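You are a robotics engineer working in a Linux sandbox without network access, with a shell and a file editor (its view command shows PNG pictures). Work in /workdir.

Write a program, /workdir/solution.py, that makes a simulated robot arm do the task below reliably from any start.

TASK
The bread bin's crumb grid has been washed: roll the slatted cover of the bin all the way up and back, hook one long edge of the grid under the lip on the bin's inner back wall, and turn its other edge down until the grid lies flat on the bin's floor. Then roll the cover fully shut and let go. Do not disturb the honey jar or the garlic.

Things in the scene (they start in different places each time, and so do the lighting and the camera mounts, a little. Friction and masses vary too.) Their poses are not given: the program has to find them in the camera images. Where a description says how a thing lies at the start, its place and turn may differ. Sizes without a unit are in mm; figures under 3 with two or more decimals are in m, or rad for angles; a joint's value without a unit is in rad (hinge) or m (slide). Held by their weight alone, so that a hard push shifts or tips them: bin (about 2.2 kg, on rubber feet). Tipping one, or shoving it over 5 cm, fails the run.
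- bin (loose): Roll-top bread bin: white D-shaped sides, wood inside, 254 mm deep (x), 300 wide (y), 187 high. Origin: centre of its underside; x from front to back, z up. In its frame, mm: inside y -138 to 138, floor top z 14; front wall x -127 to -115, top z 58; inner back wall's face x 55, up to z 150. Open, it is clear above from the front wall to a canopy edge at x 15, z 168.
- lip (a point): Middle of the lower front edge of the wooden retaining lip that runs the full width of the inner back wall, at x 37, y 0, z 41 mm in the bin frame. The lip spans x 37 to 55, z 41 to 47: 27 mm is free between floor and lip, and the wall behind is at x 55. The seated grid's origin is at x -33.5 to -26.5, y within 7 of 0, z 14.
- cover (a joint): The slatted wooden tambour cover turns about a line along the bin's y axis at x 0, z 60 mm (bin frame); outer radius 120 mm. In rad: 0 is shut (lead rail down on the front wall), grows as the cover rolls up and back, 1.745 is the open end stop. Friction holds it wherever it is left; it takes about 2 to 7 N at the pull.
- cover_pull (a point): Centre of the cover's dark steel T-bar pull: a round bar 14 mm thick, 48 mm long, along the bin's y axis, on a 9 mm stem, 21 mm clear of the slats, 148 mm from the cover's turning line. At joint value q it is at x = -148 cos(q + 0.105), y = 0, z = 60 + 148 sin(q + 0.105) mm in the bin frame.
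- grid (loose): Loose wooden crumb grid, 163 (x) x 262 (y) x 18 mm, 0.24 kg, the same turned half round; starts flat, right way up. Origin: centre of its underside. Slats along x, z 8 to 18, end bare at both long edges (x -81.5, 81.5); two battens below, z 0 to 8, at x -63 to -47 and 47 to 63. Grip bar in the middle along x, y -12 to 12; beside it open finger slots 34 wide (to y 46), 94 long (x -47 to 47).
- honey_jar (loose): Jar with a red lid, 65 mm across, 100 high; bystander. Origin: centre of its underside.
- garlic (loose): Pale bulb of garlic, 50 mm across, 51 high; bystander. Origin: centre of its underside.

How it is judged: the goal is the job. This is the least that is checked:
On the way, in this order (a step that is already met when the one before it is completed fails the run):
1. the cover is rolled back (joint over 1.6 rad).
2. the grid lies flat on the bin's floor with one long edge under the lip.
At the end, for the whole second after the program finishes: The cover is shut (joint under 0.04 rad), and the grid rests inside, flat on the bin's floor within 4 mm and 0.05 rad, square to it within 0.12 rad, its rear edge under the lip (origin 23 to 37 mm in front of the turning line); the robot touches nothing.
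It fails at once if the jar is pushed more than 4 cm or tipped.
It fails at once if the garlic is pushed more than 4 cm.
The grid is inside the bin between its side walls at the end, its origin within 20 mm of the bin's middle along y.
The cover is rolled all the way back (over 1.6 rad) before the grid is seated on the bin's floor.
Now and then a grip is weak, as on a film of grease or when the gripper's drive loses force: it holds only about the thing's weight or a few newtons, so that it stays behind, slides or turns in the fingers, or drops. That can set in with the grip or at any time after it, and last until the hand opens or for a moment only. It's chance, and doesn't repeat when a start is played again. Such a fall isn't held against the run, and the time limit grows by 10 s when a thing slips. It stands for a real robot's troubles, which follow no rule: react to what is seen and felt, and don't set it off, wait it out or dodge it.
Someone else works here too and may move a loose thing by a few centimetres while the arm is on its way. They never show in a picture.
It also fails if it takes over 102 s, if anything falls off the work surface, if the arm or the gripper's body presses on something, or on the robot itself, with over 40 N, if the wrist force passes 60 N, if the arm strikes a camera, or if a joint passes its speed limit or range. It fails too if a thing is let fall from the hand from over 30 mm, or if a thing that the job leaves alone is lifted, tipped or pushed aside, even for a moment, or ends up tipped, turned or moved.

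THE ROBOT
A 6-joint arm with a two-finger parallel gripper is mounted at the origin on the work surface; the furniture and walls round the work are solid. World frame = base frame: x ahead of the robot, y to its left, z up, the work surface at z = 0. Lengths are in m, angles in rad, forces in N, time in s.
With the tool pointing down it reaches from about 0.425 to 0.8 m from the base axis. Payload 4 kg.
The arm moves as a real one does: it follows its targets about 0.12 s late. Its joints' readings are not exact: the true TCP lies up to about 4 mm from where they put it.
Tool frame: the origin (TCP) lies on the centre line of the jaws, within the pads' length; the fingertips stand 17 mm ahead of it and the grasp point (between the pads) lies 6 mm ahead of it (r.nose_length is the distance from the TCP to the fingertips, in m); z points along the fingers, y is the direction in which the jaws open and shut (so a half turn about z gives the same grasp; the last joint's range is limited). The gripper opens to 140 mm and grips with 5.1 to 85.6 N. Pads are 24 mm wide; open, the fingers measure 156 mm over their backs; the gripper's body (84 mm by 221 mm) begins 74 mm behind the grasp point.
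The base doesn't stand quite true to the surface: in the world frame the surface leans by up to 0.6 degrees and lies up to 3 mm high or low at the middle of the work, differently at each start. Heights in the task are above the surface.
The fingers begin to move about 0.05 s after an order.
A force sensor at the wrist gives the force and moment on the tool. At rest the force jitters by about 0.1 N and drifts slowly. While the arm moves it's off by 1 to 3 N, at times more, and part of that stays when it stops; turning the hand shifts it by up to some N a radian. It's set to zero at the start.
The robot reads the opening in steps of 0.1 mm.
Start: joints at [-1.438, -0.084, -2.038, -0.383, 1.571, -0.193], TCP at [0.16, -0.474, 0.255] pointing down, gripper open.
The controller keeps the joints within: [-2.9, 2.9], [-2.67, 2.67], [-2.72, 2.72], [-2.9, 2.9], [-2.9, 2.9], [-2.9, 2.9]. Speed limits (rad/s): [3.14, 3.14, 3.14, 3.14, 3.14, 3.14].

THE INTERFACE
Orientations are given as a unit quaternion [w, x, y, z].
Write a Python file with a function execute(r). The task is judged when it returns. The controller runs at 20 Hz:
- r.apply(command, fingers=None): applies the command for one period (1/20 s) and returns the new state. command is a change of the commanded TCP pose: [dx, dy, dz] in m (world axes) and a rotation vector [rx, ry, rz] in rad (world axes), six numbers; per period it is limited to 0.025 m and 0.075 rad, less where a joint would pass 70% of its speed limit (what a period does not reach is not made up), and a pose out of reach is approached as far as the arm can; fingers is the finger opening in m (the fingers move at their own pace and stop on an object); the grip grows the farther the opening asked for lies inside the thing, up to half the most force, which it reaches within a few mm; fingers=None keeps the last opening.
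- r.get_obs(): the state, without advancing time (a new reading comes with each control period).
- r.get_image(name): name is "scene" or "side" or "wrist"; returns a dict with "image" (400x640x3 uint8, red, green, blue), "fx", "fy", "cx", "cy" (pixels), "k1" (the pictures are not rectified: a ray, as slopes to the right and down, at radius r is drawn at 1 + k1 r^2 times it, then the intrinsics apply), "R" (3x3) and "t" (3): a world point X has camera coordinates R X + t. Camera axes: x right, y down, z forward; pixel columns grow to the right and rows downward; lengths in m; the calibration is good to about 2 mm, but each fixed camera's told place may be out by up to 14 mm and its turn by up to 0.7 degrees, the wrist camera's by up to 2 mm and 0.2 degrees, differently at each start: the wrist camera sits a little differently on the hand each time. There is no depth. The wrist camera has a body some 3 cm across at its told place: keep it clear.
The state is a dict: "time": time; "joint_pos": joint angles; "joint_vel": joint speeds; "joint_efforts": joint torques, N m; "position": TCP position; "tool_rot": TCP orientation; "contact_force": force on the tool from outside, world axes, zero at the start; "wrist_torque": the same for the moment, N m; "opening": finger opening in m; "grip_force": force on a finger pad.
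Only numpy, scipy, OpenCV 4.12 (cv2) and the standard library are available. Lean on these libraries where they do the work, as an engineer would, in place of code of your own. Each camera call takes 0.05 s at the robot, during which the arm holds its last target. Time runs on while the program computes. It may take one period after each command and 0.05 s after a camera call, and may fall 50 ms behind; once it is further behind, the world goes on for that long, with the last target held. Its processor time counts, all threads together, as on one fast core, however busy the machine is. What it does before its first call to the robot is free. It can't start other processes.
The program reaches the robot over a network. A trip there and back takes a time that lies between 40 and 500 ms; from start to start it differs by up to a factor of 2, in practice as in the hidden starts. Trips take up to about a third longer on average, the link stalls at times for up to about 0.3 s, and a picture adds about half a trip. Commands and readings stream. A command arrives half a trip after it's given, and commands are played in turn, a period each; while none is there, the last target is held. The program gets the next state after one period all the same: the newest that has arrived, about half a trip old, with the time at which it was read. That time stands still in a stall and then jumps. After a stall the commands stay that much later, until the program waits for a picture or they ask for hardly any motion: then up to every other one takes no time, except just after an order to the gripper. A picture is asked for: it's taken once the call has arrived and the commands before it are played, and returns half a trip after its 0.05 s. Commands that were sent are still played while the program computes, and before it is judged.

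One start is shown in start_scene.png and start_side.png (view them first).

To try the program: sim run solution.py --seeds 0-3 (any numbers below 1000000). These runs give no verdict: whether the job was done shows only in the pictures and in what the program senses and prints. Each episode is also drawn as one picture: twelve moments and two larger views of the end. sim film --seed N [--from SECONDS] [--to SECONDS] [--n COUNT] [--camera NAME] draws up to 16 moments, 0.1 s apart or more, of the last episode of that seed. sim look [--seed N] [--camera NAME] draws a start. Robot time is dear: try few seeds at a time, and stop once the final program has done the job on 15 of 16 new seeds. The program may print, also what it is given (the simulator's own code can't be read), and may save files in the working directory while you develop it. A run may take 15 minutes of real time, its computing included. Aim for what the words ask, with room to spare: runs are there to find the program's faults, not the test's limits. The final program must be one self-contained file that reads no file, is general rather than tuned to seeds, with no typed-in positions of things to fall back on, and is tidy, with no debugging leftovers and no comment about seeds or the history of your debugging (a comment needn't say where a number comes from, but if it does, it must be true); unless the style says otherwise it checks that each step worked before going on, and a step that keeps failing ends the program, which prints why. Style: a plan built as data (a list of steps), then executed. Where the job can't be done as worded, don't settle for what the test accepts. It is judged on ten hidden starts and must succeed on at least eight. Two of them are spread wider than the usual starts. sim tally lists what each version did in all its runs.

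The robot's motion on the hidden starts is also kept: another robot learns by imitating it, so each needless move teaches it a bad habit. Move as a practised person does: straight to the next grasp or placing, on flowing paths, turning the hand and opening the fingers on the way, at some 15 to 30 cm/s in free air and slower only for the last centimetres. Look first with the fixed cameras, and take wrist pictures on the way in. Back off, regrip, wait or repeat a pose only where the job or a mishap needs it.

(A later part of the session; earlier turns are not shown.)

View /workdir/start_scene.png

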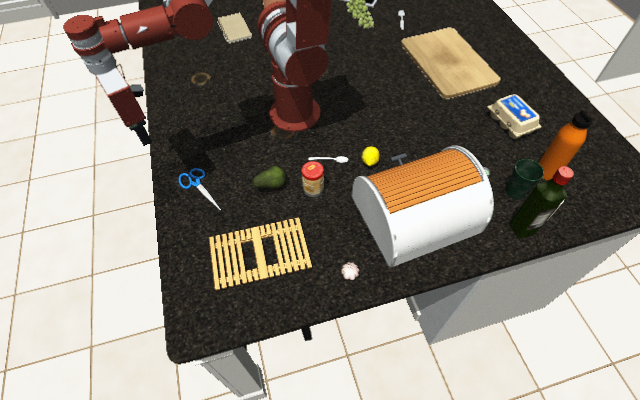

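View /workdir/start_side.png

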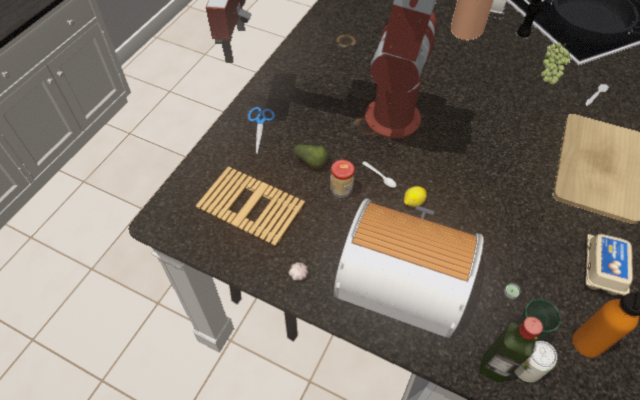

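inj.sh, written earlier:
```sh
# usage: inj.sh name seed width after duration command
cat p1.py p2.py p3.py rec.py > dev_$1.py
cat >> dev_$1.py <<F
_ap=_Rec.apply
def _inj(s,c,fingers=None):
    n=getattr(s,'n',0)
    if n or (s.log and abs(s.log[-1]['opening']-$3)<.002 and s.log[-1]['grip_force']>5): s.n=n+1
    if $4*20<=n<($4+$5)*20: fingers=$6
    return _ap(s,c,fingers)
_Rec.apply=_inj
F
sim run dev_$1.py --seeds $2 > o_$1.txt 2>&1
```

```bash
cd /workdir; wc -l p1.py p2.py p3.py; cat p1.py
```

```bash
cd /workdir; cat p2.py
```

```bash
cd /workdir; cat p3.py; cat inj.sh rec.py ed.py
```

```text
  455 p1.py
  189 p2.py
  374 p3.py
 1018 total
"""Open a roll-top bread bin, hook its crumb grid under the lip, and shut it again."""
from collections import namedtuple
from contextlib import suppress
from functools import partial
from itertools import product

import cv2
import numpy as np
from numpy.lib.stride_tricks import sliding_window_view
from scipy.interpolate import make_interp_spline
from scipy.optimize import least_squares
from scipy.spatial.transform import Rotation, Slerp

cv2.setNumThreads(1)
MM = 1e-3
X, Y, Z = np.eye(3)

# Bin, in its own frame.
HINGE = np.array([0, 0, 60]) * MM
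SHELL_RADIUS, COVER_RADIUS, PULL_RADIUS = 127 * MM, 120 * MM, 148 * MM
SHELL_EDGE = np.radians(117.5)      # where the white back shell begins
PULL_LEAD, COVER_OPEN = 0.105, 1.745
COVER_ARC, GROOVE_RADIUS = np.radians(104), 117.7 * MM
FIRST_GROOVE, SLAT_PITCH = np.radians([10.0, 6.745])      # grooves between the cover's slats
FLOOR = 14 * MM
SEAT = np.array([-30, 0, 14]) * MM  # the seated grid's origin
BACK_OF_BIN = np.array([(x, y, z) for x, z in ((35, 41), (55, 41), (13, 166), (60, 200))
                        for y in (-150, 150)]) * MM     # lip, wall and canopy

# Grid, in its own frame.
REAR_EDGE = np.array([81.5, 0, 18]) * MM
REAR_FEET = np.array([(63, 0, 0), (81.5, 0, 8)]) * MM
GRIP_POINT = np.array([-1, 0, 18.5]) * MM
GRIP_LEAN = np.radians(28)          # keeps hand and camera clear of the canopy while hooking
BAR_WIDTH, PULL_WIDTH = 24 * MM, 48 * MM
GRID_BOX = np.array(list(product((-84, 84), (-134, 134), (0, 18)))) * MM


# ---------------------------------------------------------------- poses

def pose(position=(0, 0, 0), turn=(0, 0, 0)):
    """4x4 transform from a position and a rotation vector."""
    T = np.eye(4)
    T[:3, :3] = cv2.Rodrigues(np.asarray(turn, float))[0]
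    T[:3, 3] = position
    return T


def transform(T, points):
    return np.asarray(points) @ T[:3, :3].T + T[:3, 3]


def between(A, B):
    """Pose B as seen from pose A."""
    return np.linalg.solve(A, B)


def turn_of(T):
    return Rotation.from_matrix(T[:3, :3]).as_rotvec()


def yaw_of(T):
    return np.arctan2(T[1, 0], T[0, 0])


def unit(v):
    return v / np.maximum(np.linalg.norm(v, axis=-1, keepdims=True), 1e-12)


def dot(a, b):
    return (a * b).sum(-1)


def radial(angle):
    """Direction from the cover's turning line: 0 is the bin's front, pi/2 is up."""
    return np.stack([-np.cos(angle), 0 * angle, np.sin(angle)], -1)


def pull_point(q):
    return HINGE + PULL_RADIUS * radial(q + PULL_LEAD)


def grid_at(x, z, tilt):
    """Grid pose in the bin: top rear edge at (x, z) mm, front edge raised by `tilt` degrees."""
    return pose((x * MM, 0, z * MM), np.radians(tilt) * Y) @ pose(-REAR_EDGE)


def level(T):
    """The pose on the work surface below T."""
    return pose((*T[:2, 3], 0), yaw_of(T) * Z)


# ---------------------------------------------------------------- edge models

# One row per sample of a rounded edge: a point on the axis of the rounding, the edge's
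# direction, the normals of the two faces that meet there, the rounding's radius, and
# the kind of contrast that the edge shows against what lies behind it.
Edges = namedtuple("Edges", "axis along face1 face2 radius contrast")
WOOD, WHITE, RIM = range(3)     # RIM: white, against a background that may be paler still


def edge(points, face1, face2, contrast, radius=0.0):
    points, face1, face2 = np.broadcast_arrays(np.asarray(points, float), face1, face2)
    n = len(points)
    return Edges(points - radius * (face1 + face2), np.cross(face1, face2), face1, face2,
                 np.full(n, radius), np.full(n, contrast))


def cylinder(points, face1, face2, radius, contrast):
    """The part of a cylinder along y that lies between two normals."""
    return edge(points, face1, face2, contrast)._replace(
        along=np.tile(Y, (len(points), 1)), radius=np.full(len(points), radius))


def join(parts):
    return Edges(*map(np.concatenate, zip(*parts)))


def line(start, end, count):
    return np.linspace(start, end, count) * MM


def bin_edges(q):
    """The bin with its cover at about angle q."""
    across = HINGE + line((0, -125, 0), (0, 125, 0), 26)
    rim = radial(np.linspace(0, np.pi, 40))
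    slats = radial(np.linspace(max(q + 0.05, 0.5), min(q + 1.7, SHELL_EDGE - 0.05), 12))
    out, forward = radial(SHELL_EDGE), radial(SHELL_EDGE - np.pi / 2)
    parts = [cylinder(across, X, Z, SHELL_RADIUS, RIM),
             edge(line((127, -125, 4), (127, 125, 4), 26), X, -Z, RIM),
             edge(across + SHELL_RADIUS * out, forward, out, WHITE),
             edge(across + 123.5 * MM * out, forward, -out, WHITE)]
    for s in (-1, 1):
        parts += [edge(HINGE + s * 150 * MM * Y + SHELL_RADIUS * rim, s * Y, rim, RIM, 2 * MM),
                  edge(line((-115, s * 150, 4), (115, s * 150, 4), 12), s * Y, -Z, RIM),
                  edge(HINGE + s * 135.5 * MM * Y + COVER_RADIUS * slats, s * Y, slats, WOOD)]
    return join(parts)


def grid_edges():
    slats = [(46 + 18.2 * i, 58.2 + 18.2 * i) for i in range(5)]
    slats += [(-12, 12)] + [(-high, -low) for low, high in slats]
    parts = []
    for low, high in slats:
        for y, s in ((low, -1), (high, 1)):
            reach, count = (42, 7) if abs(y) < 47 else (75, 12)
            if abs(y) < 47 or abs(y) > 130:
                for z, up in ((18, Z), (8, -Z)):
                    parts.append(edge(line((-reach, y, z), (reach, y, z), count), s * Y, up, WOOD, MM))
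            else:
                parts.append(edge([(x * MM, y * MM, 18 * MM) for x in (-75, -30, 0, 30, 75)],
                                  s * Y, Z, WOOD, MM))
        for s in (-1, 1):
            for z, up in ((18, Z), (8, -Z)):
                ends = line((s * 81.5, low + 4, z), (s * 81.5, high - 4, z), 2)
                parts.append(edge(ends, s * X, up, WOOD, MM))
    for s in (-1, 1):
        for side in (-1, 1):
            parts.append(edge(line((s * 47, side * 18, 0), (s * 47, side * 40, 0), 4), -s * X, -Z, WOOD))
    return join(parts)


GRID_EDGES = grid_edges()
GRID_SIDES = join([edge(line((-70, s * 131, 18), (70, s * 131, 18), 30), s * Y, Z, WOOD, MM) for s in (-1, 1)])


def outline(edges, eye):
    """The samples that are on the outline from the eye: point, direction, outward normal, contrast."""
    ray = edges.axis - eye
    ray -= edges.along * dot(ray, edges.along)[:, None]
    normal = unit(np.cross(edges.along, ray))
    normal *= np.sign(dot(normal, edges.face1 + edges.face2))[:, None]
    sine = np.clip(edges.radius / np.linalg.norm(ray, axis=1), 0, 1)[:, None]
    normal = normal * np.sqrt(1 - sine ** 2) - unit(ray) * sine
    seen = np.minimum(dot(normal, edges.face1), dot(normal, edges.face2)) > -0.03
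    points = edges.axis + edges.radius[:, None] * normal
    return points[seen], edges.along[seen], normal[seen], edges.contrast[seen]


# ---------------------------------------------------------------- pictures

class View:
    """A calibrated picture, with a mask of the pixels that may be used."""

    def __init__(self, picture):
        self.image = cv2.GaussianBlur(picture["image"].astype(np.float32), (3, 3), 0.6)
        self.R, self.t, self.k1 = np.asarray(picture["R"]), np.asarray(picture["t"]), picture["k1"]
        self.focal = np.array([picture["fx"], picture["fy"]])
        self.centre = np.array([picture["cx"], picture["cy"]])
        self.eye = -self.R.T @ self.t
        self.camera = pose(self.eye, Rotation.from_matrix(self.R.T).as_rotvec())
        self.tool = None    # for a wrist picture, the tool's pose as it was taken
        self.usable = np.ones(self.image.shape[:2], np.float32)

    def project(self, points):
        p = points @ self.R.T + self.t
        slope = p[..., :2] / np.maximum(p[..., 2:], 1e-3)
        r2 = np.minimum(dot(slope, slope), 2.0)[..., None]
        return slope * (1 + self.k1 * r2) * self.focal + self.centre

    def sample(self, pixels):
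        """Colours at a 2-D array of pixels, and whether each is usable."""
        pixels = pixels.astype(np.float32)
        return (cv2.remap(self.image, pixels, None, cv2.INTER_LINEAR),
                cv2.remap(self.usable, pixels, None, cv2.INTER_LINEAR) > 0.99)

    def hide(self, points):
        """Mask out the convex hull of the points."""
        hull = cv2.convexHull(self.project(points).clip(-5000, 5000).astype(np.int32))
        cv2.fillConvexPoly(self.usable, hull, 0)

    def hide_hand(self, tool, opening):
        def box(xs, ys, z):
            return [(x, y, z) for x in xs for y in ys]

        self.tool = tool
        self.hide(transform(tool, np.array(box((-60, 14), (-150, 150), -68)) * MM))
        for s in (-1, 1):
            pad = opening / MM / 2
            finger = box((-14, 14), (s * (pad - 2), s * (pad + 10)), 19)
            finger += box((-16, 16), (s * (pad - 2), s * (pad + 26)), -60)
            self.hide(transform(tool, np.array(finger) * MM))
            self.hide(transform(tool, np.array(box((-40, 19), (s * pad, s * (pad + 70)), -62)) * MM))


def woodiness(colour):
    return colour[..., 0] - colour[..., 2]


def find_edges(view, edges, T, reach):
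    """Look for each outline sample's edge within `reach` pixels along its normal.

    Returns the samples found, their pixel normals and pixels, and how many were sought.
    """
    points, along, outward, contrast = outline(edges, transform(np.linalg.inv(T), view.eye))
    pixel = view.project(transform(T, points))
    normal = unit(view.project(transform(T, points + MM * along)) - pixel)[:, ::-1] * (1, -1)
    normal *= np.sign(dot(view.project(transform(T, points + MM * outward)) - pixel, normal))[:, None]
    steps = np.arange(-reach - 2, reach + 3)
    colour, usable = view.sample(pixel[:, None] + normal[:, None] * steps[:, None])
    drop = colour[:, :-2] - colour[:, 2:]
    paler = np.where(colour[:, :-2, 2] > 110, -0.6 * drop[..., 2], 0)
    whiteness = 200 * colour[..., 2] / (colour[..., 0] + 10)
    strength = np.choose(contrast[:, None], [woodiness(drop), whiteness[:, :-2] - whiteness[:, 2:],
                                             np.maximum(drop[..., 2], paler)])
    strength = np.where(usable[:, :-2] & usable[:, 2:], strength, 0)
    left, middle, right = strength[:, :-2], strength[:, 1:-1], strength[:, 2:]
    peaks = np.where((middle >= left) & (middle > right) & (middle > 14), middle, 0)
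    best = np.argmax(np.sqrt(peaks) * (1 - 0.5 * np.abs(steps[2:-2]) / reach), axis=1)
    at = np.arange(len(best)), best
    bend = np.minimum(left[at] - 2 * middle[at] + right[at], -1e-6)
    shift = steps[2:-2][best] + 0.5 * (left[at] - right[at]) / bend
    sought = usable[:, reach:reach + 5].all(axis=1)
    found = sought & (peaks[at] > 0)
    return points[found], normal[found], (pixel + normal * shift[:, None])[found], sought.sum()


Fit = namedtuple("Fit", "pose support")


def fit_edges(view, edges, start, freedom, reaches):
    """Fit a model's outline to the picture.

    `freedom` is the expected error of `start` along and about its own axes. `support` is
    the share of the outline that lies on an edge.
    """
    freedom, x = np.asarray(freedom, float), np.zeros(6)

    def moved(x):
        return start @ pose(x[:3] * freedom[:3], x[3:] * freedom[3:])

    for reach in reaches:
        points, normal, pixel, sought = find_edges(view, edges, moved(x), reach)
        if len(points) < 8:
            return Fit(start, 0.0)

        def misses(x):
            return dot(view.project(transform(moved(x), points)) - pixel, normal)

        def residuals(x):
            miss, scale = misses(x), 0.2 * reach + 0.3
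            return np.r_[np.sign(miss) * scale * np.sqrt(np.log1p((miss / scale) ** 2)), x]

        x = least_squares(residuals, x, method="lm", x_scale=1.0, ftol=1e-3).x
    return Fit(moved(x), (np.abs(misses(x)) < 1.2).sum() / max(sought, 20))


def better(fit, other):
    """The first fit, unless the other is clearly better."""
    return other if other.support > fit.support + 0.04 else fit


def best_fit(view, edges, starts, freedom, reaches, good):
    """The best of the fits from several starts; a `good` one ends the search."""
    best = Fit(None, -1.0)
    for start in starts:
        best = better(best, fit_edges(view, edges, start, freedom, reaches))
        if best.support >= good:
            break
    return best


def template_search(view, features, zones, plane, height, span, yaws, cell):
    """Best pose of a flat pattern that lies `height` above `plane`, within `span` of its origin.

    `zones` are (feature index, weight, rectangles (x0, x1, y0, y1) in mm).
    """
    half = int(0.19 / cell)
    ticks = np.arange(-int(span / cell) - half, int(span / cell) + half + 1) * cell
    x, y = np.meshgrid(ticks, ticks)
    colour, usable = view.sample(view.project(transform(plane, np.stack([x, y, 0 * x + height], -1))))
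    planes = np.stack(features(colour), -1) * usable[..., None]
    py, px = np.mgrid[-half:half + 1, -half:half + 1] * cell / MM
    pattern = np.zeros(px.shape + planes.shape[2:], np.float32)
    for index, weight, rectangles in zones:
        inside = np.any([(px >= x0) & (px <= x1) & (py >= y0) & (py <= y1)
                         for x0, x1, y0, y1 in rectangles], axis=0)
        pattern[..., index] += weight * inside / inside.sum()
    best = (-np.inf, None)
    for yaw in yaws:
        turned = cv2.warpAffine(pattern, cv2.getRotationMatrix2D((half, half), -yaw, 1), px.shape)
        _, score, _, (col, row) = cv2.minMaxLoc(cv2.matchTemplate(planes, turned, cv2.TM_CCORR))
        if score > best[0]:
            best = score, pose((ticks[col + half], ticks[row + half], 0), np.radians(yaw) * Z)
    return plane @ best[1]


def soft(value, low, high):
    return np.clip(2 * (value - low) / (high - low) - 1, -1, 1).astype(np.float32)


def grid_features(colour):
    return [np.minimum(soft(woodiness(colour), 20, 50), soft(colour[..., 1] / (colour[..., 0] + 1), 0.45, 0.6))]


def bin_features(colour):
    chroma = woodiness(colour) / (colour[..., 0] + 20)
    return [np.minimum(soft(chroma, 0.25, 0.45), soft(colour[..., 1] / (colour[..., 0] + 1), 0.35, 0.5)),
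            np.minimum(soft(colour[..., 2], 60, 110), soft(-chroma, -0.3, -0.15)),
            soft(colour[..., 0], 60, 110)]


GRID_ZONES = [(0, 1.0, [(-78, 78, -128, -48), (-78, 78, 48, 128)]),
              (0, 0.3, [(-78, 78, -10, 10)]),
              (0, -0.7, [(-42, 42, -42, -16), (-42, 42, 16, 42)]),
              (0, -0.5, [(-105, -88, -131, 131), (88, 105, -131, 131)]),
              (0, -0.5, [(-82, 82, -155, -137), (-82, 82, 137, 155)])]
BIN_ZONES = [(0, 1.0, [(-60, 35, -130, 130)]),
             (1, 1.0, [(65, 100, -140, 140)]),
             (0, -0.5, [(-60, 50, -165, -142), (-60, 50, 142, 165)]),
             (2, -0.3, [(-30, 60, -180, -160), (-30, 60, 160, 180)])]
ON_SURFACE = (0.03, 0.03, 0.004, 0.005, 0.004, 0.15)
ANY_WAY = (0.02, 0.02, 0.02, 0.15, 0.15, 0.15)
IN_HAND = (0.006, 0.003, 0.006, 0.04, 0.15, 0.04)
WORK_AREA = pose((0.5, 0, 0))       # searched half a metre each way


def slid(start, *shifts):
    """Starts for a fit: a pose, and the same shifted along its x axis by some millimetres."""
    return [start @ pose(shift * MM * X) for shift in (0, *shifts)]


def grid_on_surface(view, near, span, yaws, cell):
    """The grid lying flat or, failing that, propped up on something."""
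    def rough(plane, span):
        return template_search(view, grid_features, GRID_ZONES, plane, 16 * MM, span, yaws, cell)

    start = rough(near, span)
    flat = best_fit(view, GRID_EDGES, slid(start, -7, 7, -14, 14), ON_SURFACE, (5, 3, 3, 2), 0.9)
    if flat.support > 0.75:
        return flat
    tilts = [(0.0, 0.0)] + [(t, d) for t in (0.25, 0.55) for d in np.arange(8) * np.pi / 4]
    planes = [pose(start[:3, 3] + 0.1 * np.sin(t) * Z, t * np.array([np.cos(d), np.sin(d), 0]))
              @ pose(turn=yaw_of(near) * Z) for t, d in tilts]
    tilted = best_fit(view, GRID_EDGES, (rough(p, 0.06) for p in planes), ANY_WAY, (8, 5, 3, 3, 2), 0.9)
    tilted = best_fit(view, GRID_EDGES, slid(tilted.pose, -7, 7), ANY_WAY, (5, 3, 2), 0.9)
    return tilted if tilted.support > flat.support + 0.1 else flat


def grid_in_bin(view, bin_pose):
    """The grid on the bin's floor, or leaning on its front wall or its lip.

    Wood on wood and shadows make the slats' ends unreliable here. The outer sides, seen against
    the side walls, give the grid's plane; where that meets the floor is where a leaning grid stands.
    """
    view.hide(transform(bin_pose, BACK_OF_BIN))
    rests = [(52, 32, 0), (52, 48, 7)] + [(x, 25, np.degrees(np.arctan2(44, x + 115))) for x in (40, 15, -10, -30)]
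    starts = [bin_pose @ pose(y * MM * Y) @ grid_at(*rest) for y in (0, -5, 5) for rest in rests]
    fit = best_fit(view, GRID_SIDES, starts, (MM, 0.005, 0.01, 0.005, 0.1, 0.03), (12, 6, 3, 2), 0.9)
    for _ in range(2):
        T = between(bin_pose, fit.pose)
        if T[2, 0] < -0.2:
            shift = (FLOOR - transform(T, REAR_FEET)[:, 2].min()) / T[2, 0]
        else:
            shift = SEAT[0] - T[0, 3]
        start = fit.pose @ pose(np.clip(shift, -0.04, 0.04) * X)
        fit = fit_edges(view, GRID_SIDES, start, (MM, 0.005, 0.01, 0.005, 0.1, 0.03), (3, 2))
    return fit


def bin_from_afar(view, q):
    start = template_search(view, bin_features, BIN_ZONES, WORK_AREA, 172 * MM, 0.5, range(-90, 91, 10), 0.012)
    return fit_edges(view, bin_edges(q), start, ON_SURFACE, (10, 6, 3, 2))


def bin_near(view, last, q):
    """The bin where it was last seen, or a few centimetres off."""
    near, edges = pose(last[:3, 3], yaw_of(last) * Z), bin_edges(q)
    found = template_search(view, bin_features, BIN_ZONES, near, 172 * MM, 0.07, range(-20, 21, 4), 0.006)
    around = [near @ pose((x, y, 0)) for x, y in product((-0.03, -0.015, 0, 0.015, 0.03), (0, -0.025, 0.025))]
    fit = fit_edges(view, edges, near, ON_SURFACE, (6, 4, 3, 2))
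    for starts, good in (([near, found], 0.9), (around, 0.8)):
        if fit.support < good:
            fit = better(fit, best_fit(view, edges, starts, ON_SURFACE, (16, 10, 5, 3, 2), 0.9))
    return fit


def cover_angle(view, bin_pose, expected):
    """The cover's angle: its grooves give it up to whole slats, the arc that is orange gives the rest."""
    angles = np.arange(0.2, SHELL_EDGE - 0.03, 0.002)
    beside_pull = line((0, 34, 0), (0, 130, 0), 20)

    def unrolled(radius):
        points = HINGE + radius * radial(angles)[:, None] + np.vstack([beside_pull, -beside_pull])
        return view.project(transform(bin_pose, points))

    pixels = unrolled(COVER_RADIUS - 0.7 * MM)
    colour, usable = view.sample(pixels)
    seen = usable.sum(1) >= 5
    if not seen.any():
        raise StepFailed("the cover is not in the picture")
    # The camera flattens its highlights, which would make a bright cover look pale.
    colour = np.minimum(colour, 178) + 77 * np.arctanh(np.clip(colour - 178, 0, 75) / 77)
    paleness = np.nanmedian(np.where(usable, colour[..., 1] / (colour[..., 0] + 1), np.nan)[seen], axis=1)
    orange = np.clip((np.percentile(paleness, 5) + 0.07 - paleness) / 0.03, -1, 1)
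    orange *= np.linalg.norm(np.gradient(pixels[:, 0], axis=0), axis=1)[seen]

    def likeliest(candidates):
        past_lead = angles[seen] - candidates[:, None]
        covered = (past_lead > 0) & (past_lead < COVER_ARC)
        return candidates[np.argmax(covered @ orange - 0.5 * np.abs(candidates - expected))]

    rough = likeliest(np.arange(0, COVER_OPEN + 0.005, 0.005))
    colour, usable = view.sample(unrolled(GROOVE_RADIUS))
    light = np.log(colour.sum(-1) + 10)
    depth = np.minimum(light[:-20], light[20:]) - light[10:-10]
    depth = (np.clip(depth, 0, 0.3) * usable[10:-10]).mean(1) * (angles[10:-10] > 0.6)
    phases = rough + np.linspace(-0.5, 0.5, 59) * SLAT_PITCH
    grooves = phases[:, None] + FIRST_GROOVE + SLAT_PITCH * np.arange(14)
    score = np.interp(grooves, angles[10:-10], depth, left=0, right=0).sum(1)
    print("    rough", round(rough, 3))
    if score.max() < 0.05:
        return rough
    candidates = phases[np.argmax(score)] + SLAT_PITCH * np.arange(-1, 2)
    return likeliest(candidates[(candidates > -0.04) & (candidates < COVER_OPEN + 0.04)])
```

```text


# ---------------------------------------------------------------- the arm

PERIOD = 0.05
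GRASP_AHEAD = 6 * MM
FAST, BRISK, SLOW = 0.28, 0.15, 0.05    # m/s
TURN_RATE, JOINT_RATE = 1.0, 1.4        # rad/s
SHOULDER_HEIGHT, SIDE_OFFSET = 0.3015, 0.0956
UPPER_ARM, FOREARM, WRIST_LINK, TOOL_LINK = 0.3155, 0.3128, 0.227, 0.2434
BLEND = 9                               # periods over which corners and speed changes are rounded
SQUEEZE_GAIN = 3e-6                     # m of finger opening per period, per N too much


class StepFailed(Exception):
    pass


def hand(point, lean=0.0):
    """Tool pose with its grasp point at `point`, jaws along y, the wrist leant towards -x."""
    return pose(point, -lean * Y) @ pose(turn=np.pi * X) @ pose(-GRASP_AHEAD * Z)


def blend(A, B, shares):
    """Poses on the straight way from A to B."""
    turn = turn_of(between(A, B))
    poses = np.array([A @ pose(turn=s * turn) for s in shares])
    poses[:, :3, 3] = A[:3, 3] + np.outer(shares, B[:3, 3] - A[:3, 3])
    return poses


def swing(A, B):
    """Poses from A to B that bend round the base where the straight way would pass nearer."""
    poses = blend(A, B, np.linspace(0, 1, 17)[1:])
    nearest = min(np.hypot(*A[:2, 3]), np.hypot(*B[:2, 3]))
    poses[:, :2, 3] *= np.maximum(nearest / np.hypot(poses[:, 0, 3], poses[:, 1, 3]), 1)[:, None]
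    return poses


def arm_angles(poses):
    """The first four joints' angles at the tool poses."""
    pointing = poses[:, :3, 2]
    wrist = poses[:, :3, 3] - TOOL_LINK * pointing
    offset = np.clip(SIDE_OFFSET / np.hypot(wrist[:, 0], wrist[:, 1]), 0, 1)
    base = np.arctan2(wrist[:, 1], wrist[:, 0]) - np.arcsin(offset)
    ahead = np.stack([np.cos(base), np.sin(base), 0 * base], -1)
    link = unit(np.cross(pointing, np.cross(Z, ahead)))
    end = wrist - WRIST_LINK * link
    out, up = dot(end, ahead), end[:, 2] - SHOULDER_HEIGHT
    bend = np.arccos(np.clip((out ** 2 + up ** 2 - UPPER_ARM ** 2 - FOREARM ** 2) / (2 * UPPER_ARM * FOREARM), -1, 1))
    shoulder = np.arctan2(out, up) - np.arctan2(FOREARM * np.sin(bend), UPPER_ARM + FOREARM * np.cos(bend))
    return np.stack([base, shoulder, -bend, np.arctan2(dot(link, ahead), link[:, 2]) - shoulder - bend], -1)


def unfolded(poses):
    """The poses, moved away from the base as far as the elbow needs not to fold up."""
    poses = poses.copy()
    for _ in range(12):
        tight = arm_angles(poses)[:, 2] < -2.58
        poses[tight, :2, 3] += 4 * MM * unit(poses[tight, :2, 3])
    return poses


def trajectory(start, waypoints):
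    """One pose per period through (pose, speed) waypoints, with the corners rounded."""
    poses = np.array([start] + [T for T, _ in waypoints])
    turns = Rotation.from_matrix(poses[:, :3, :3])
    lengths = np.linalg.norm(np.diff(poses[:, :3, 3], axis=0), axis=1)
    joints = arm_angles(poses)
    if np.any((joints[1:, 2] < -2.68) | (joints[1:, 2] > -0.2) | (np.abs(joints[1:, 3]) > 2.8)):
        raise StepFailed("the pose is out of the arm's reach")
    durations = np.max([lengths / [speed for _, speed in waypoints],
                        (turns[:-1].inv() * turns[1:]).magnitude() / TURN_RATE,
                        np.abs(np.diff(joints, axis=0)).max(1) / JOINT_RATE], axis=0)
    knots = np.r_[0, np.cumsum(durations + 1e-6)]
    times = np.linspace(0, knots[-1], int(np.ceil(knots[-1] / PERIOD)) + 1)
    times = np.pad(times, BLEND - 1, mode="edge")
    positions = make_interp_spline(knots, poses[:, :3, 3], k=1)(times)
    window = np.hanning(BLEND + 2)[1:-1]
    window /= window.sum()
    path = np.tile(np.eye(4), (len(times) - BLEND + 1, 1, 1))
    path[:, :3, 3] = sliding_window_view(positions, BLEND, axis=0) @ window
    matrices = sliding_window_view(Slerp(knots, turns)(times).as_matrix(), BLEND, axis=0) @ window
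    path[:, :3, :3] = Rotation.from_matrix(matrices).as_matrix()
    return path[1:]


class Arm:
    """Streams smooth paths to the robot and keeps track of the commanded pose."""

    def __init__(self, robot):
        self.robot = robot
        camera = View(robot.get_image("wrist")).camera
        self.state = robot.get_obs()
        self.mount = between(camera, self.tool)
        self.target = self.tool
        self.fingers = None
        self.squeeze = None     # pad force to be kept, for a light grip
        self.free_force = self.force
        self.rests = 0

    @property
    def tool(self):
        turn = Rotation.from_quat(self.state["tool_rot"], scalar_first=True)
        return pose(self.state["position"], turn.as_rotvec())

    @property
    def force(self):
        return np.asarray(self.state["contact_force"])

    @property
    def opening(self):
        return self.state["opening"]

    def step(self, target, fingers=None):
        if fingers is not None:
            self.fingers, self.squeeze = fingers, None
        elif self.squeeze:
            self.fingers += np.clip(self.state["grip_force"] - self.squeeze, -8, 20) * SQUEEZE_GAIN
        change = np.r_[target[:3, 3] - self.target[:3, 3], turn_of(target @ np.linalg.inv(self.target))]
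        self.state = self.robot.apply(change, self.fingers)
        self.target = target

    def hold(self, periods, fingers=None):
        for _ in range(periods):
            self.step(self.target, fingers)

    def move(self, waypoints, fingers=None, limit=15.0, holding=None, give=None):
        """Follow the waypoints; stop and fail on a knock or when the thing held is lost.

        The fingers are set on the way. `limit` is the force that counts as a knock, `holding`
        the width of the thing held, and `give(force)` a velocity by which the path yields.
        """
        path, shift = trajectory(self.target, waypoints), np.zeros(3)
        for i, target in enumerate(path):
            self.step(pose(shift) @ target, fingers if i >= 0.4 * len(path) else None)
            push = self.force - self.free_force
            if holding and not self.holds(holding):
                raise StepFailed("it slipped out of the fingers")
            if np.linalg.norm(push) > limit:
                if not give:    # the news is some periods old: go back that far
                    for earlier in path[max(i - 7, 0):i][::-1]:
                        self.step(earlier)
                raise StepFailed(f"the hand met a force of {np.linalg.norm(push):.0f} N")
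            if give:
                shift += give(push) * PERIOD

    def holds(self, width):
        return self.state["grip_force"] > 0.5 and abs(self.opening - width) < 5 * MM

    def grip(self, width, squeeze=None):
        """Grip with the full force, or lightly with a pad force of `squeeze`."""
        self.set_fingers(width - (0.5 if squeeze else 12) * MM)
        self.squeeze = squeeze
        for _ in range(20):
            if self.holds(width):
                return
            self.hold(1)
        raise StepFailed(f"the fingers closed to {self.opening / MM:.0f} mm without a hold")

    def set_fingers(self, opening):
        """Move the fingers, and wait until they are there or have stopped on something."""
        self.hold(3, opening)
        for _ in range(40):
            before = self.state
            self.hold(1)
            stalled = (self.state["time"] > before["time"] and self.state["grip_force"] > 2
                       and abs(self.opening - before["opening"]) < 0.3 * MM)
            if abs(self.opening - opening) < 1.5 * MM or (stalled and opening < self.opening):
                return

    def look(self, free=True):
        """A wrist picture with the arm at rest, the hand masked out.

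        An arm that is free of contact also shows its true commanded pose and the sensor's zero.
        """
        self.hold(3)
        view = View(self.robot.get_image("wrist"))
        self.state = self.robot.get_obs()
        view.hide_hand(view.camera @ self.mount, self.opening)
        if free:
            self.free_force = self.force
            adrift = np.linalg.norm(self.tool[:3, 3] - self.target[:3, 3]) > 6 * MM
            self.rests = 1 if adrift else self.rests + 1
            self.target = blend(self.target, self.tool, [1 / self.rests])[0]
        return view

    def fixed_views(self):
        return [View(self.robot.get_image(name)) for name in ("scene", "side")]
```

```text


# ---------------------------------------------------------------- the job

PULL_OPENING, SLOT_OPENING = 0.08, 0.05
PULL_SQUEEZE = 12.0     # N: light, so that the bar slides before the stiff arm can shove the bin
PULL_CREEP = 5 * MM     # per radian that the bar turns between the pads, the hand gains this on it
GRIP = hand(GRIP_POINT, GRIP_LEAN)                      # tool in the grid's frame
OVER_SHUT_BIN = hand((-0.09, 0, 0.27), np.radians(14))  # tool in the bin's frame
OVER_OPEN_BIN = hand((-0.045, 0, 0.215), np.radians(12))
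CLEAR_OF_BIN = 0.25                                     # tool height for passing over the bin
# The grid's way into the bin: arguments of grid_at, each with the speed to get there.
HOVER = (-12, 228, 13)
HOOK_PATH = [((0, 150, 19), BRISK), ((23, 68, 21), BRISK), ((26, 32, 21), 0.08), ((52, 30.5, 16), SLOW)]
LAY_PATH = [((52, 31, 11), 0.06), ((52, 31.5, 5), 0.06), ((51.5, 32, 0), 0.03)]


class Job:
    """The arm, and what is known about the things."""

    def __init__(self, robot):
        self.arm = Arm(robot)
        self.bin = None         # pose of the bin
        self.cover = 0.0        # angle of the cover
        self.grid = None        # pose of the grid where it lies
        self.free_spot = None   # where on the surface the grid was first picked up
        self.held = None        # pose of the grid in the tool's frame

    def in_bin(self, T):
        x, y, _ = between(self.bin, T)[:3, 3]
        return -0.15 < x < 0.1 and abs(y) < 0.08

    def seated(self):
        T = between(self.bin, self.grid)
        return T[2, 2] > np.cos(0.08) and abs(T[2, 3] - SEAT[2]) < 12 * MM

    def travel(self, goal, height=CLEAR_OF_BIN):
        """Waypoints to `goal`: up clear of the small things, and at `height` while near the bin."""
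        def lowest(poses):
            aside = np.abs(transform(np.linalg.inv(self.bin), poses[..., :3, 3])[..., 1])
            return np.maximum(poses[..., 2, 3], height - np.clip(1.2 * (aside - 0.31), 0, 0.11))

        lifted = self.arm.target.copy()
        lifted[2, 3] = lowest(lifted)
        poses = swing(lifted, goal)
        poses[:, 2, 3] = lowest(poses)
        return [(T, FAST) for T in unfolded(np.array([lifted, *poses, goal]))]

    def out_of_bin(self, goal):
        """Waypoints that draw the empty hand back along its fingers, if it is low, then to `goal`."""
        back = 0.07 if self.arm.target[2, 3] < 0.16 else 0.0
        return [(self.arm.target @ pose(-back * Z), BRISK), (goal, FAST)]

    def carrying(self, path):
        """Tool waypoints that take the held grid along a path in the bin."""
        return [(self.bin @ grid_at(*place) @ np.linalg.inv(self.held), speed) for place, speed in path]

    def refit_bin(self, view):
        fit = bin_near(view, self.bin, self.cover)
        report("bin", fit)
        self.bin = trusted(fit, 0.55, "the bin")

    def refit_held(self, view, support):
        """See how the grid sits in the fingers; it may have turned about the line of the jaws."""
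        tool, pads, reaches = view.tool, pose(GRASP_AHEAD * Z), (8, 5, 3, 2)
        fit = best_fit(view, GRID_EDGES, slid(tool @ self.held, -4, 4), IN_HAND, reaches, 0.9)
        if fit.support < 0.7:
            starts = [tool @ pads @ pose(turn=np.radians(turn) * Y) @ between(pads, self.held)
                      for turn in (5, -5, 10, -10, 16, -16, 24, -24, 34, -34, 46, -46, 60, -60)]
            turned = best_fit(view, GRID_EDGES, starts, IN_HAND, reaches, 0.8)
            turned = best_fit(view, GRID_EDGES, slid(turned.pose, -5, 5), IN_HAND, reaches, 0.9)
            fit = max(fit, turned, key=lambda f: f.support)
        report("held", fit._replace(pose=between(tool @ self.held, fit.pose)))
        self.held = between(tool, trusted(fit, support, "the grid in the hand"))

    def grip_on_grid(self):
        """The grasp point in the held grid's frame, and the hand's lean against the grid."""
        tool = np.linalg.inv(self.held)
        return transform(tool, GRASP_AHEAD * Z), np.arctan2(tool[0, 2], -tool[2, 2])


def report(name, fit):
    print("   ", name, (fit.pose[:3, 3] / MM).round(1), np.degrees(turn_of(fit.pose)).round(1), round(fit.support, 2))


def trusted(fit, support, name):
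    if fit.support < support:
        raise StepFailed(f"{name} cannot be made out in the picture")
    return fit.pose


def agreed(fits, name):
    """The better of the fixed cameras' two fits, moved to their mean place if they agree."""
    for f in fits: report(name, f)
    best, other = sorted(fits, key=lambda fit: -fit.support)
    T = trusted(best, 0.6, name).copy()
    if other.support > 0.6 and np.linalg.norm(other.pose[:3, 3] - T[:3, 3]) < 0.06:
        T[:3, 3] = (T[:3, 3] + other.pose[:3, 3]) / 2
    return T


def grid_from_afar(views):
    return agreed([grid_on_surface(v, WORK_AREA, 0.5, range(0, 180, 6), 0.007) for v in views], "the grid")


def survey(job):
    views = job.arm.fixed_views()
    job.bin = level(agreed([bin_from_afar(view, job.cover) for view in views], "the bin"))
    job.grid = level(grid_from_afar(views))


# The cover.

def read_cover(job, view):
    job.refit_bin(view)
    job.cover = cover_angle(view, job.bin, job.cover)
    print("    cover", round(job.cover, 3))


def sight_shut_cover(job):
    job.arm.move(job.travel(job.bin @ OVER_SHUT_BIN), PULL_OPENING)
    read_cover(job, job.arm.look())


def sight_open_cover(job):
    job.arm.move(job.out_of_bin(job.bin @ OVER_OPEN_BIN), PULL_OPENING)
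    read_cover(job, job.arm.look())


def rise_from_pull(job):
    """Let go of the pull, rise, and see where the cover stands."""
    arm = job.arm
    arm.set_fingers(PULL_OPENING)
    lifted = arm.target.copy()
    lifted[2, 3] += np.clip(CLEAR_OF_BIN - lifted[2, 3], 0, 0.09)
    arm.move([(lifted, FAST), (job.bin @ OVER_SHUT_BIN, FAST)], limit=30)
    read_cover(job, arm.look())


def grip_pull(job, rise):
    """Pinch the bar by its ends, so that it can turn between the pads as the cover rolls."""
    # The creep takes the bar up the pads as the cover shuts, so there it starts nearer the tips.
    arm, pull = job.arm, pull_point(job.cover) + rise * Z
    offset = transform(between(job.bin, arm.target), GRASP_AHEAD * Z) - pull
    if np.linalg.norm(offset) < 0.025:
        path = []
    elif job.cover > 1.2:
        path = [(pull + 0.025 * unit(offset), BRISK)]
    else:
        path = [(pull + 0.08 * Z, FAST), (pull + 0.025 * Z, BRISK)]
    arm.move([(job.bin @ hand(point), speed) for point, speed in path + [(pull, 0.07)]])
    arm.grip(PULL_WIDTH, PULL_SQUEEZE)


def roll_cover(job, goal):
    """Take the pull along its arc, yielding to any force that is not along the arc."""
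    arm = job.arm

    def give(push):
        x, _, z = transform(between(job.bin, arm.tool), GRASP_AHEAD * Z) - HINGE
        job.cover = np.arctan2(z, -x) - PULL_LEAD
        axes = np.array([radial(job.cover + PULL_LEAD), Y]) @ job.bin[:3, :3].T
        force = axes @ push
        return 0.15 * MM * (force - np.clip(force, -3, 3)) @ axes

    angles = np.linspace(job.cover, goal, 30)
    arc = (PULL_RADIUS + PULL_CREEP) * radial(angles + PULL_LEAD) @ job.bin[:3, :3].T
    speeds = np.where(np.abs(angles - goal) < 0.12, SLOW, BRISK)
    arm.move([(pose(point - arc[0]) @ arm.target, speed) for point, speed in zip(arc, speeds)][1:],
             limit=38, holding=PULL_WIDTH, give=give)
    arm.hold(2)
    job.cover = np.clip(goal, 0, COVER_OPEN)


def let_go_of_pull(job):
    job.arm.set_fingers(PULL_OPENING)
    read_cover(job, job.arm.look())


def check_cover(job, low, high):
    if not low < job.cover < high:
        raise StepFailed(f"the cover stands at {job.cover:.3f} rad")


# The grid.

def sight_grid(job):
    """Go over the grid, by whichever of its two long edges needs less turning of the hand."""
    arm, near = job.arm, job.grid
    if near[:2, 0] @ (job.bin[:2, 0] + unit(near[:2, 3])) < 0:
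        near = near @ pose(turn=np.pi * Z)
    arm.move(job.travel(pose(0.115 * Z) @ near @ pose(-0.015 * X) @ GRIP), SLOT_OPENING)
    fit = grid_on_surface(arm.look(), level(near), 0.08, range(-30, 31, 3), 0.004)
    report("grid", fit)
    job.grid = trusted(fit, 0.55, "the grid")


def grip_grid(job):
    arm, grip = job.arm, job.grid @ GRIP
    up = -grip[:3, 2] if job.in_bin(job.grid) else job.grid[:3, 2]
    above, near = unfolded(np.array([pose(0.06 * up) @ grip]))[0], pose(0.022 * up) @ grip
    arm.move([(above, FAST), (near, BRISK), (grip, SLOW)], limit=12)
    arm.grip(BAR_WIDTH)
    job.held = between(arm.tool, job.grid)
    if job.free_spot is None:
        job.free_spot = job.grid


def way_out_of_bin(job):
    """The held grid's path from where it is in the bin back up to the hover."""
    T = between(job.bin, job.arm.target @ job.held)
    x, _, z = transform(T, REAR_EDGE) / MM
    tilt = np.degrees(turn_of(T)[1])
    z, tilt = max(z + 2, 30), max(tilt + 2, 16)
    path = [((x, z, tilt), SLOW), ((min(x, 22), z + 2, max(tilt, 21)), SLOW)]
    path += [((min(x, back), height, max(tilt, 21)), BRISK) for back, height in ((20, 68), (0, 150)) if height > z]
    return path + [(HOVER, BRISK)]


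def carry_grid(job):
    arm = job.arm
    if job.in_bin(arm.target):
        waypoints = job.carrying(way_out_of_bin(job))
    else:
        (hover, _), = job.carrying([(HOVER, FAST)])
        waypoints = job.travel(hover, hover[2, 3])
    arm.move(waypoints, holding=BAR_WIDTH)


def line_up_grid(job):
    """One picture shows both the bin and how the grid sits in the fingers."""
    view = job.arm.look()
    job.refit_held(view, 0.45)
    view.hide(transform(view.tool @ job.held, GRID_BOX))
    job.refit_bin(view)
    point, lean = job.grip_on_grid()
    slid, turned = (point - GRIP_POINT) / MM, np.degrees(lean - GRIP_LEAN)
    if not (-15 < slid[0] < 5 and slid[2] < 7 and -4 < turned < 8):
        raise StepFailed("the grid has shifted in the fingers")


def seat_grid(job):
    """Down past the canopy, rear edge in under the lip, front edge down to the floor."""
    job.arm.move(job.carrying([(HOVER, SLOW)] + HOOK_PATH + LAY_PATH), holding=BAR_WIDTH)


def leave_grid(job):
    arm = job.arm
    arm.set_fingers(SLOT_OPENING)
    view = arm.look()
    view.hide(transform(job.bin, BACK_OF_BIN))
    starts = [job.bin @ pose(SEAT), job.bin @ grid_at(45, 26, 15), job.bin @ grid_at(52, 48, 7)]
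    fit = best_fit(view, GRID_SIDES, starts, (MM, 0.005, 0.005, 0.005, 0.05, 0.02), (12, 6, 3, 2), 0.8)
    report("seat", fit._replace(pose=between(job.bin, fit.pose)))
    job.grid = trusted(fit, 0.4, "the grid")
    if not job.seated():
        raise StepFailed("the grid does not lie flat")


# Recoveries. Each returns the name of the step to go on with.

def then(action, resume):
    def recover(job):
        action(job)
        return resume
    return recover


def find_loose_grid(job):
    """Rise with open fingers and look where the grid has come to rest."""
    arm, over_bin = job.arm, job.bin @ OVER_SHUT_BIN
    arm.set_fingers(SLOT_OPENING)
    if job.in_bin(arm.target):
        arm.move(job.out_of_bin(over_bin), limit=30)
    else:
        arm.move([(T, BRISK) for T, _ in job.travel(arm.target)[:1]], limit=30)
    with suppress(StepFailed):
        job.grid = grid_from_afar(arm.fixed_views())
        if not job.in_bin(job.grid):
            return "sight the grid"

    if not job.in_bin(arm.target):
        arm.move(job.travel(over_bin))
    view = arm.look()
    job.refit_bin(view)
    fit = grid_in_bin(view, job.bin)
    report("in bin", fit._replace(pose=between(job.bin, fit.pose)))
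    job.grid = trusted(fit, 0.38, "the grid")
    if not job.seated():
        arm.move([(job.grid @ GRIP @ pose(-0.06 * Z), FAST)])
        view = arm.look()
        view.hide(transform(job.bin, BACK_OF_BIN))
        starts = [T @ pose(turn=turn * Y) for turn in (0, -0.08, 0.08) for T in slid(job.grid, -7, 7)]
        fit = best_fit(view, GRID_EDGES, starts, ANY_WAY, (12, 8, 5, 3, 2), 0.8)
        report("closer", fit._replace(pose=between(job.bin, fit.pose)))
        job.grid = trusted(fit, 0.3, "the grid")
    return "sight the open cover" if job.seated() else "grip the grid"


def put_grid_back(job):
    """Lay a badly held grid where it was picked up, to grip it afresh."""
    arm = job.arm
    if arm.holds(BAR_WIDTH):
        point, lean = job.grip_on_grid()
        down = job.free_spot @ hand(point + MM * Z, np.clip(lean, 0, np.radians(50)))
        droop = 0.09 * abs(np.sin(lean - GRIP_LEAN))
        waypoints = job.travel(pose((0.11 + droop) * Z) @ down, CLEAR_OF_BIN + droop)
        arm.move(waypoints + [(pose((0.02 + droop) * Z) @ down, BRISK), (down, SLOW)], limit=20, holding=BAR_WIDTH)
        arm.set_fingers(SLOT_OPENING)
        job.grid = job.free_spot
        return "sight the grid"
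    return find_loose_grid(job)


def after_carry_mishap(job):
    """The grid was lost, or knocked against something while still held."""
    arm = job.arm
    arm.hold(4)
    if not arm.holds(BAR_WIDTH):
        return find_loose_grid(job)
    job.refit_held(arm.look(free=False), 0.25)
    return "carry the grid over the bin" if job.in_bin(arm.target) else put_grid_back(job)


Step = namedtuple("Step", "name action recover")
SURVEY_AGAIN = then(survey, "sight the shut cover")
RECHECK_OPEN = then(rise_from_pull, "confirm the cover open")
RECHECK_SHUT = then(rise_from_pull, "confirm the cover shut")
# The pull is aimed a little past each stop, to make up for the give of the arm and the pads.
PLAN = [
    Step("find the bin and the grid", survey, SURVEY_AGAIN),
    Step("sight the shut cover", sight_shut_cover, SURVEY_AGAIN),
    Step("grip the pull to open", partial(grip_pull, rise=0.0), RECHECK_OPEN),
    Step("roll the cover back", partial(roll_cover, goal=COVER_OPEN + 0.02), RECHECK_OPEN),
    Step("let go of the pull", let_go_of_pull, RECHECK_OPEN),
    Step("confirm the cover open", partial(check_cover, low=COVER_OPEN - 0.06, high=np.inf),
         lambda job: "grip the pull to open"),
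    Step("sight the grid", sight_grid, find_loose_grid),
    Step("grip the grid", grip_grid, find_loose_grid),
    Step("carry the grid over the bin", carry_grid, after_carry_mishap),
    Step("line the grid up", line_up_grid, put_grid_back),
    Step("hook the grid and turn it down", seat_grid, after_carry_mishap),
    Step("leave the grid seated", leave_grid, find_loose_grid),
    Step("sight the open cover", sight_open_cover, RECHECK_SHUT),
    Step("grip the pull to shut", partial(grip_pull, rise=2 * MM), RECHECK_SHUT),
    Step("roll the cover shut", partial(roll_cover, goal=-0.025), RECHECK_SHUT),
    Step("let go and rise", rise_from_pull, RECHECK_SHUT),
    Step("confirm the cover shut", partial(check_cover, low=-np.inf, high=0.02),
         lambda job: "grip the pull to shut"),
]
MOST_FAILURES = 4


def execute(r):
    job, names = Job(r), [step.name for step in PLAN]
    failures = dict.fromkeys(names, 0)
    index, failed = 0, False
    while index < len(PLAN):
        step = PLAN[index]
        try:
            if failed:
                index, failed = names.index(step.recover(job)), False
            else:
                print("  >", step.name, round(job.arm.state["time"], 1))
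                step.action(job)
                index += 1
        except StepFailed as reason:
            failures[step.name] += 1
            failed = True
            print(f"Could not {step.name}: {reason}.")
            if failures[step.name] == MOST_FAILURES:
                print("Giving up: this step keeps failing.")
                return
    print("The grid is seated and the cover is shut.")
# usage: inj.sh name seed width after duration command
cat p1.py p2.py p3.py rec.py > dev_$1.py
cat >> dev_$1.py <<F
_ap=_Rec.apply
def _inj(s,c,fingers=None):
    n=getattr(s,'n',0)
    if n or (s.log and abs(s.log[-1]['opening']-$3)<.002 and s.log[-1]['grip_force']>5): s.n=n+1
    if $4*20<=n<($4+$5)*20: fingers=$6
    return _ap(s,c,fingers)
_Rec.apply=_inj
F
sim run dev_$1.py --seeds $2 > o_$1.txt 2>&1


import pickle as _pk, time as _tm
class _Rec:
    def __init__(s,r): s.r=r; s.log=[]; s.pics=[]; s.nose_length=r.nose_length
    def get_obs(s): return s.r.get_obs()
    def apply(s,c,fingers=None):
        o=s.r.apply(c,fingers); s.log.append(dict(o,cmd=np.array(c),fingers=fingers)); return o
    def get_image(s,n):
        c=s.r.get_image(n); s.pics.append(dict(c,name=n,obs=s.r.get_obs())); return c
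_execute=execute
def execute(r):
    rr=_Rec(r)
    try: _execute(rr)
    finally:
        f='d/run_%d.pkl'%(_tm.time_ns()//1000%10**10); print('saved',f); _pk.dump((rr.log,rr.pics),open(f,'wb'))
def sub(s,a,b):
    assert a in s,a
    return s.replace(a,b)
def cut(s,a,b,new=''):
    i=s.index(a);j=s.index(b,i) if b else len(s);return s[:i]+new+s[j:]
```

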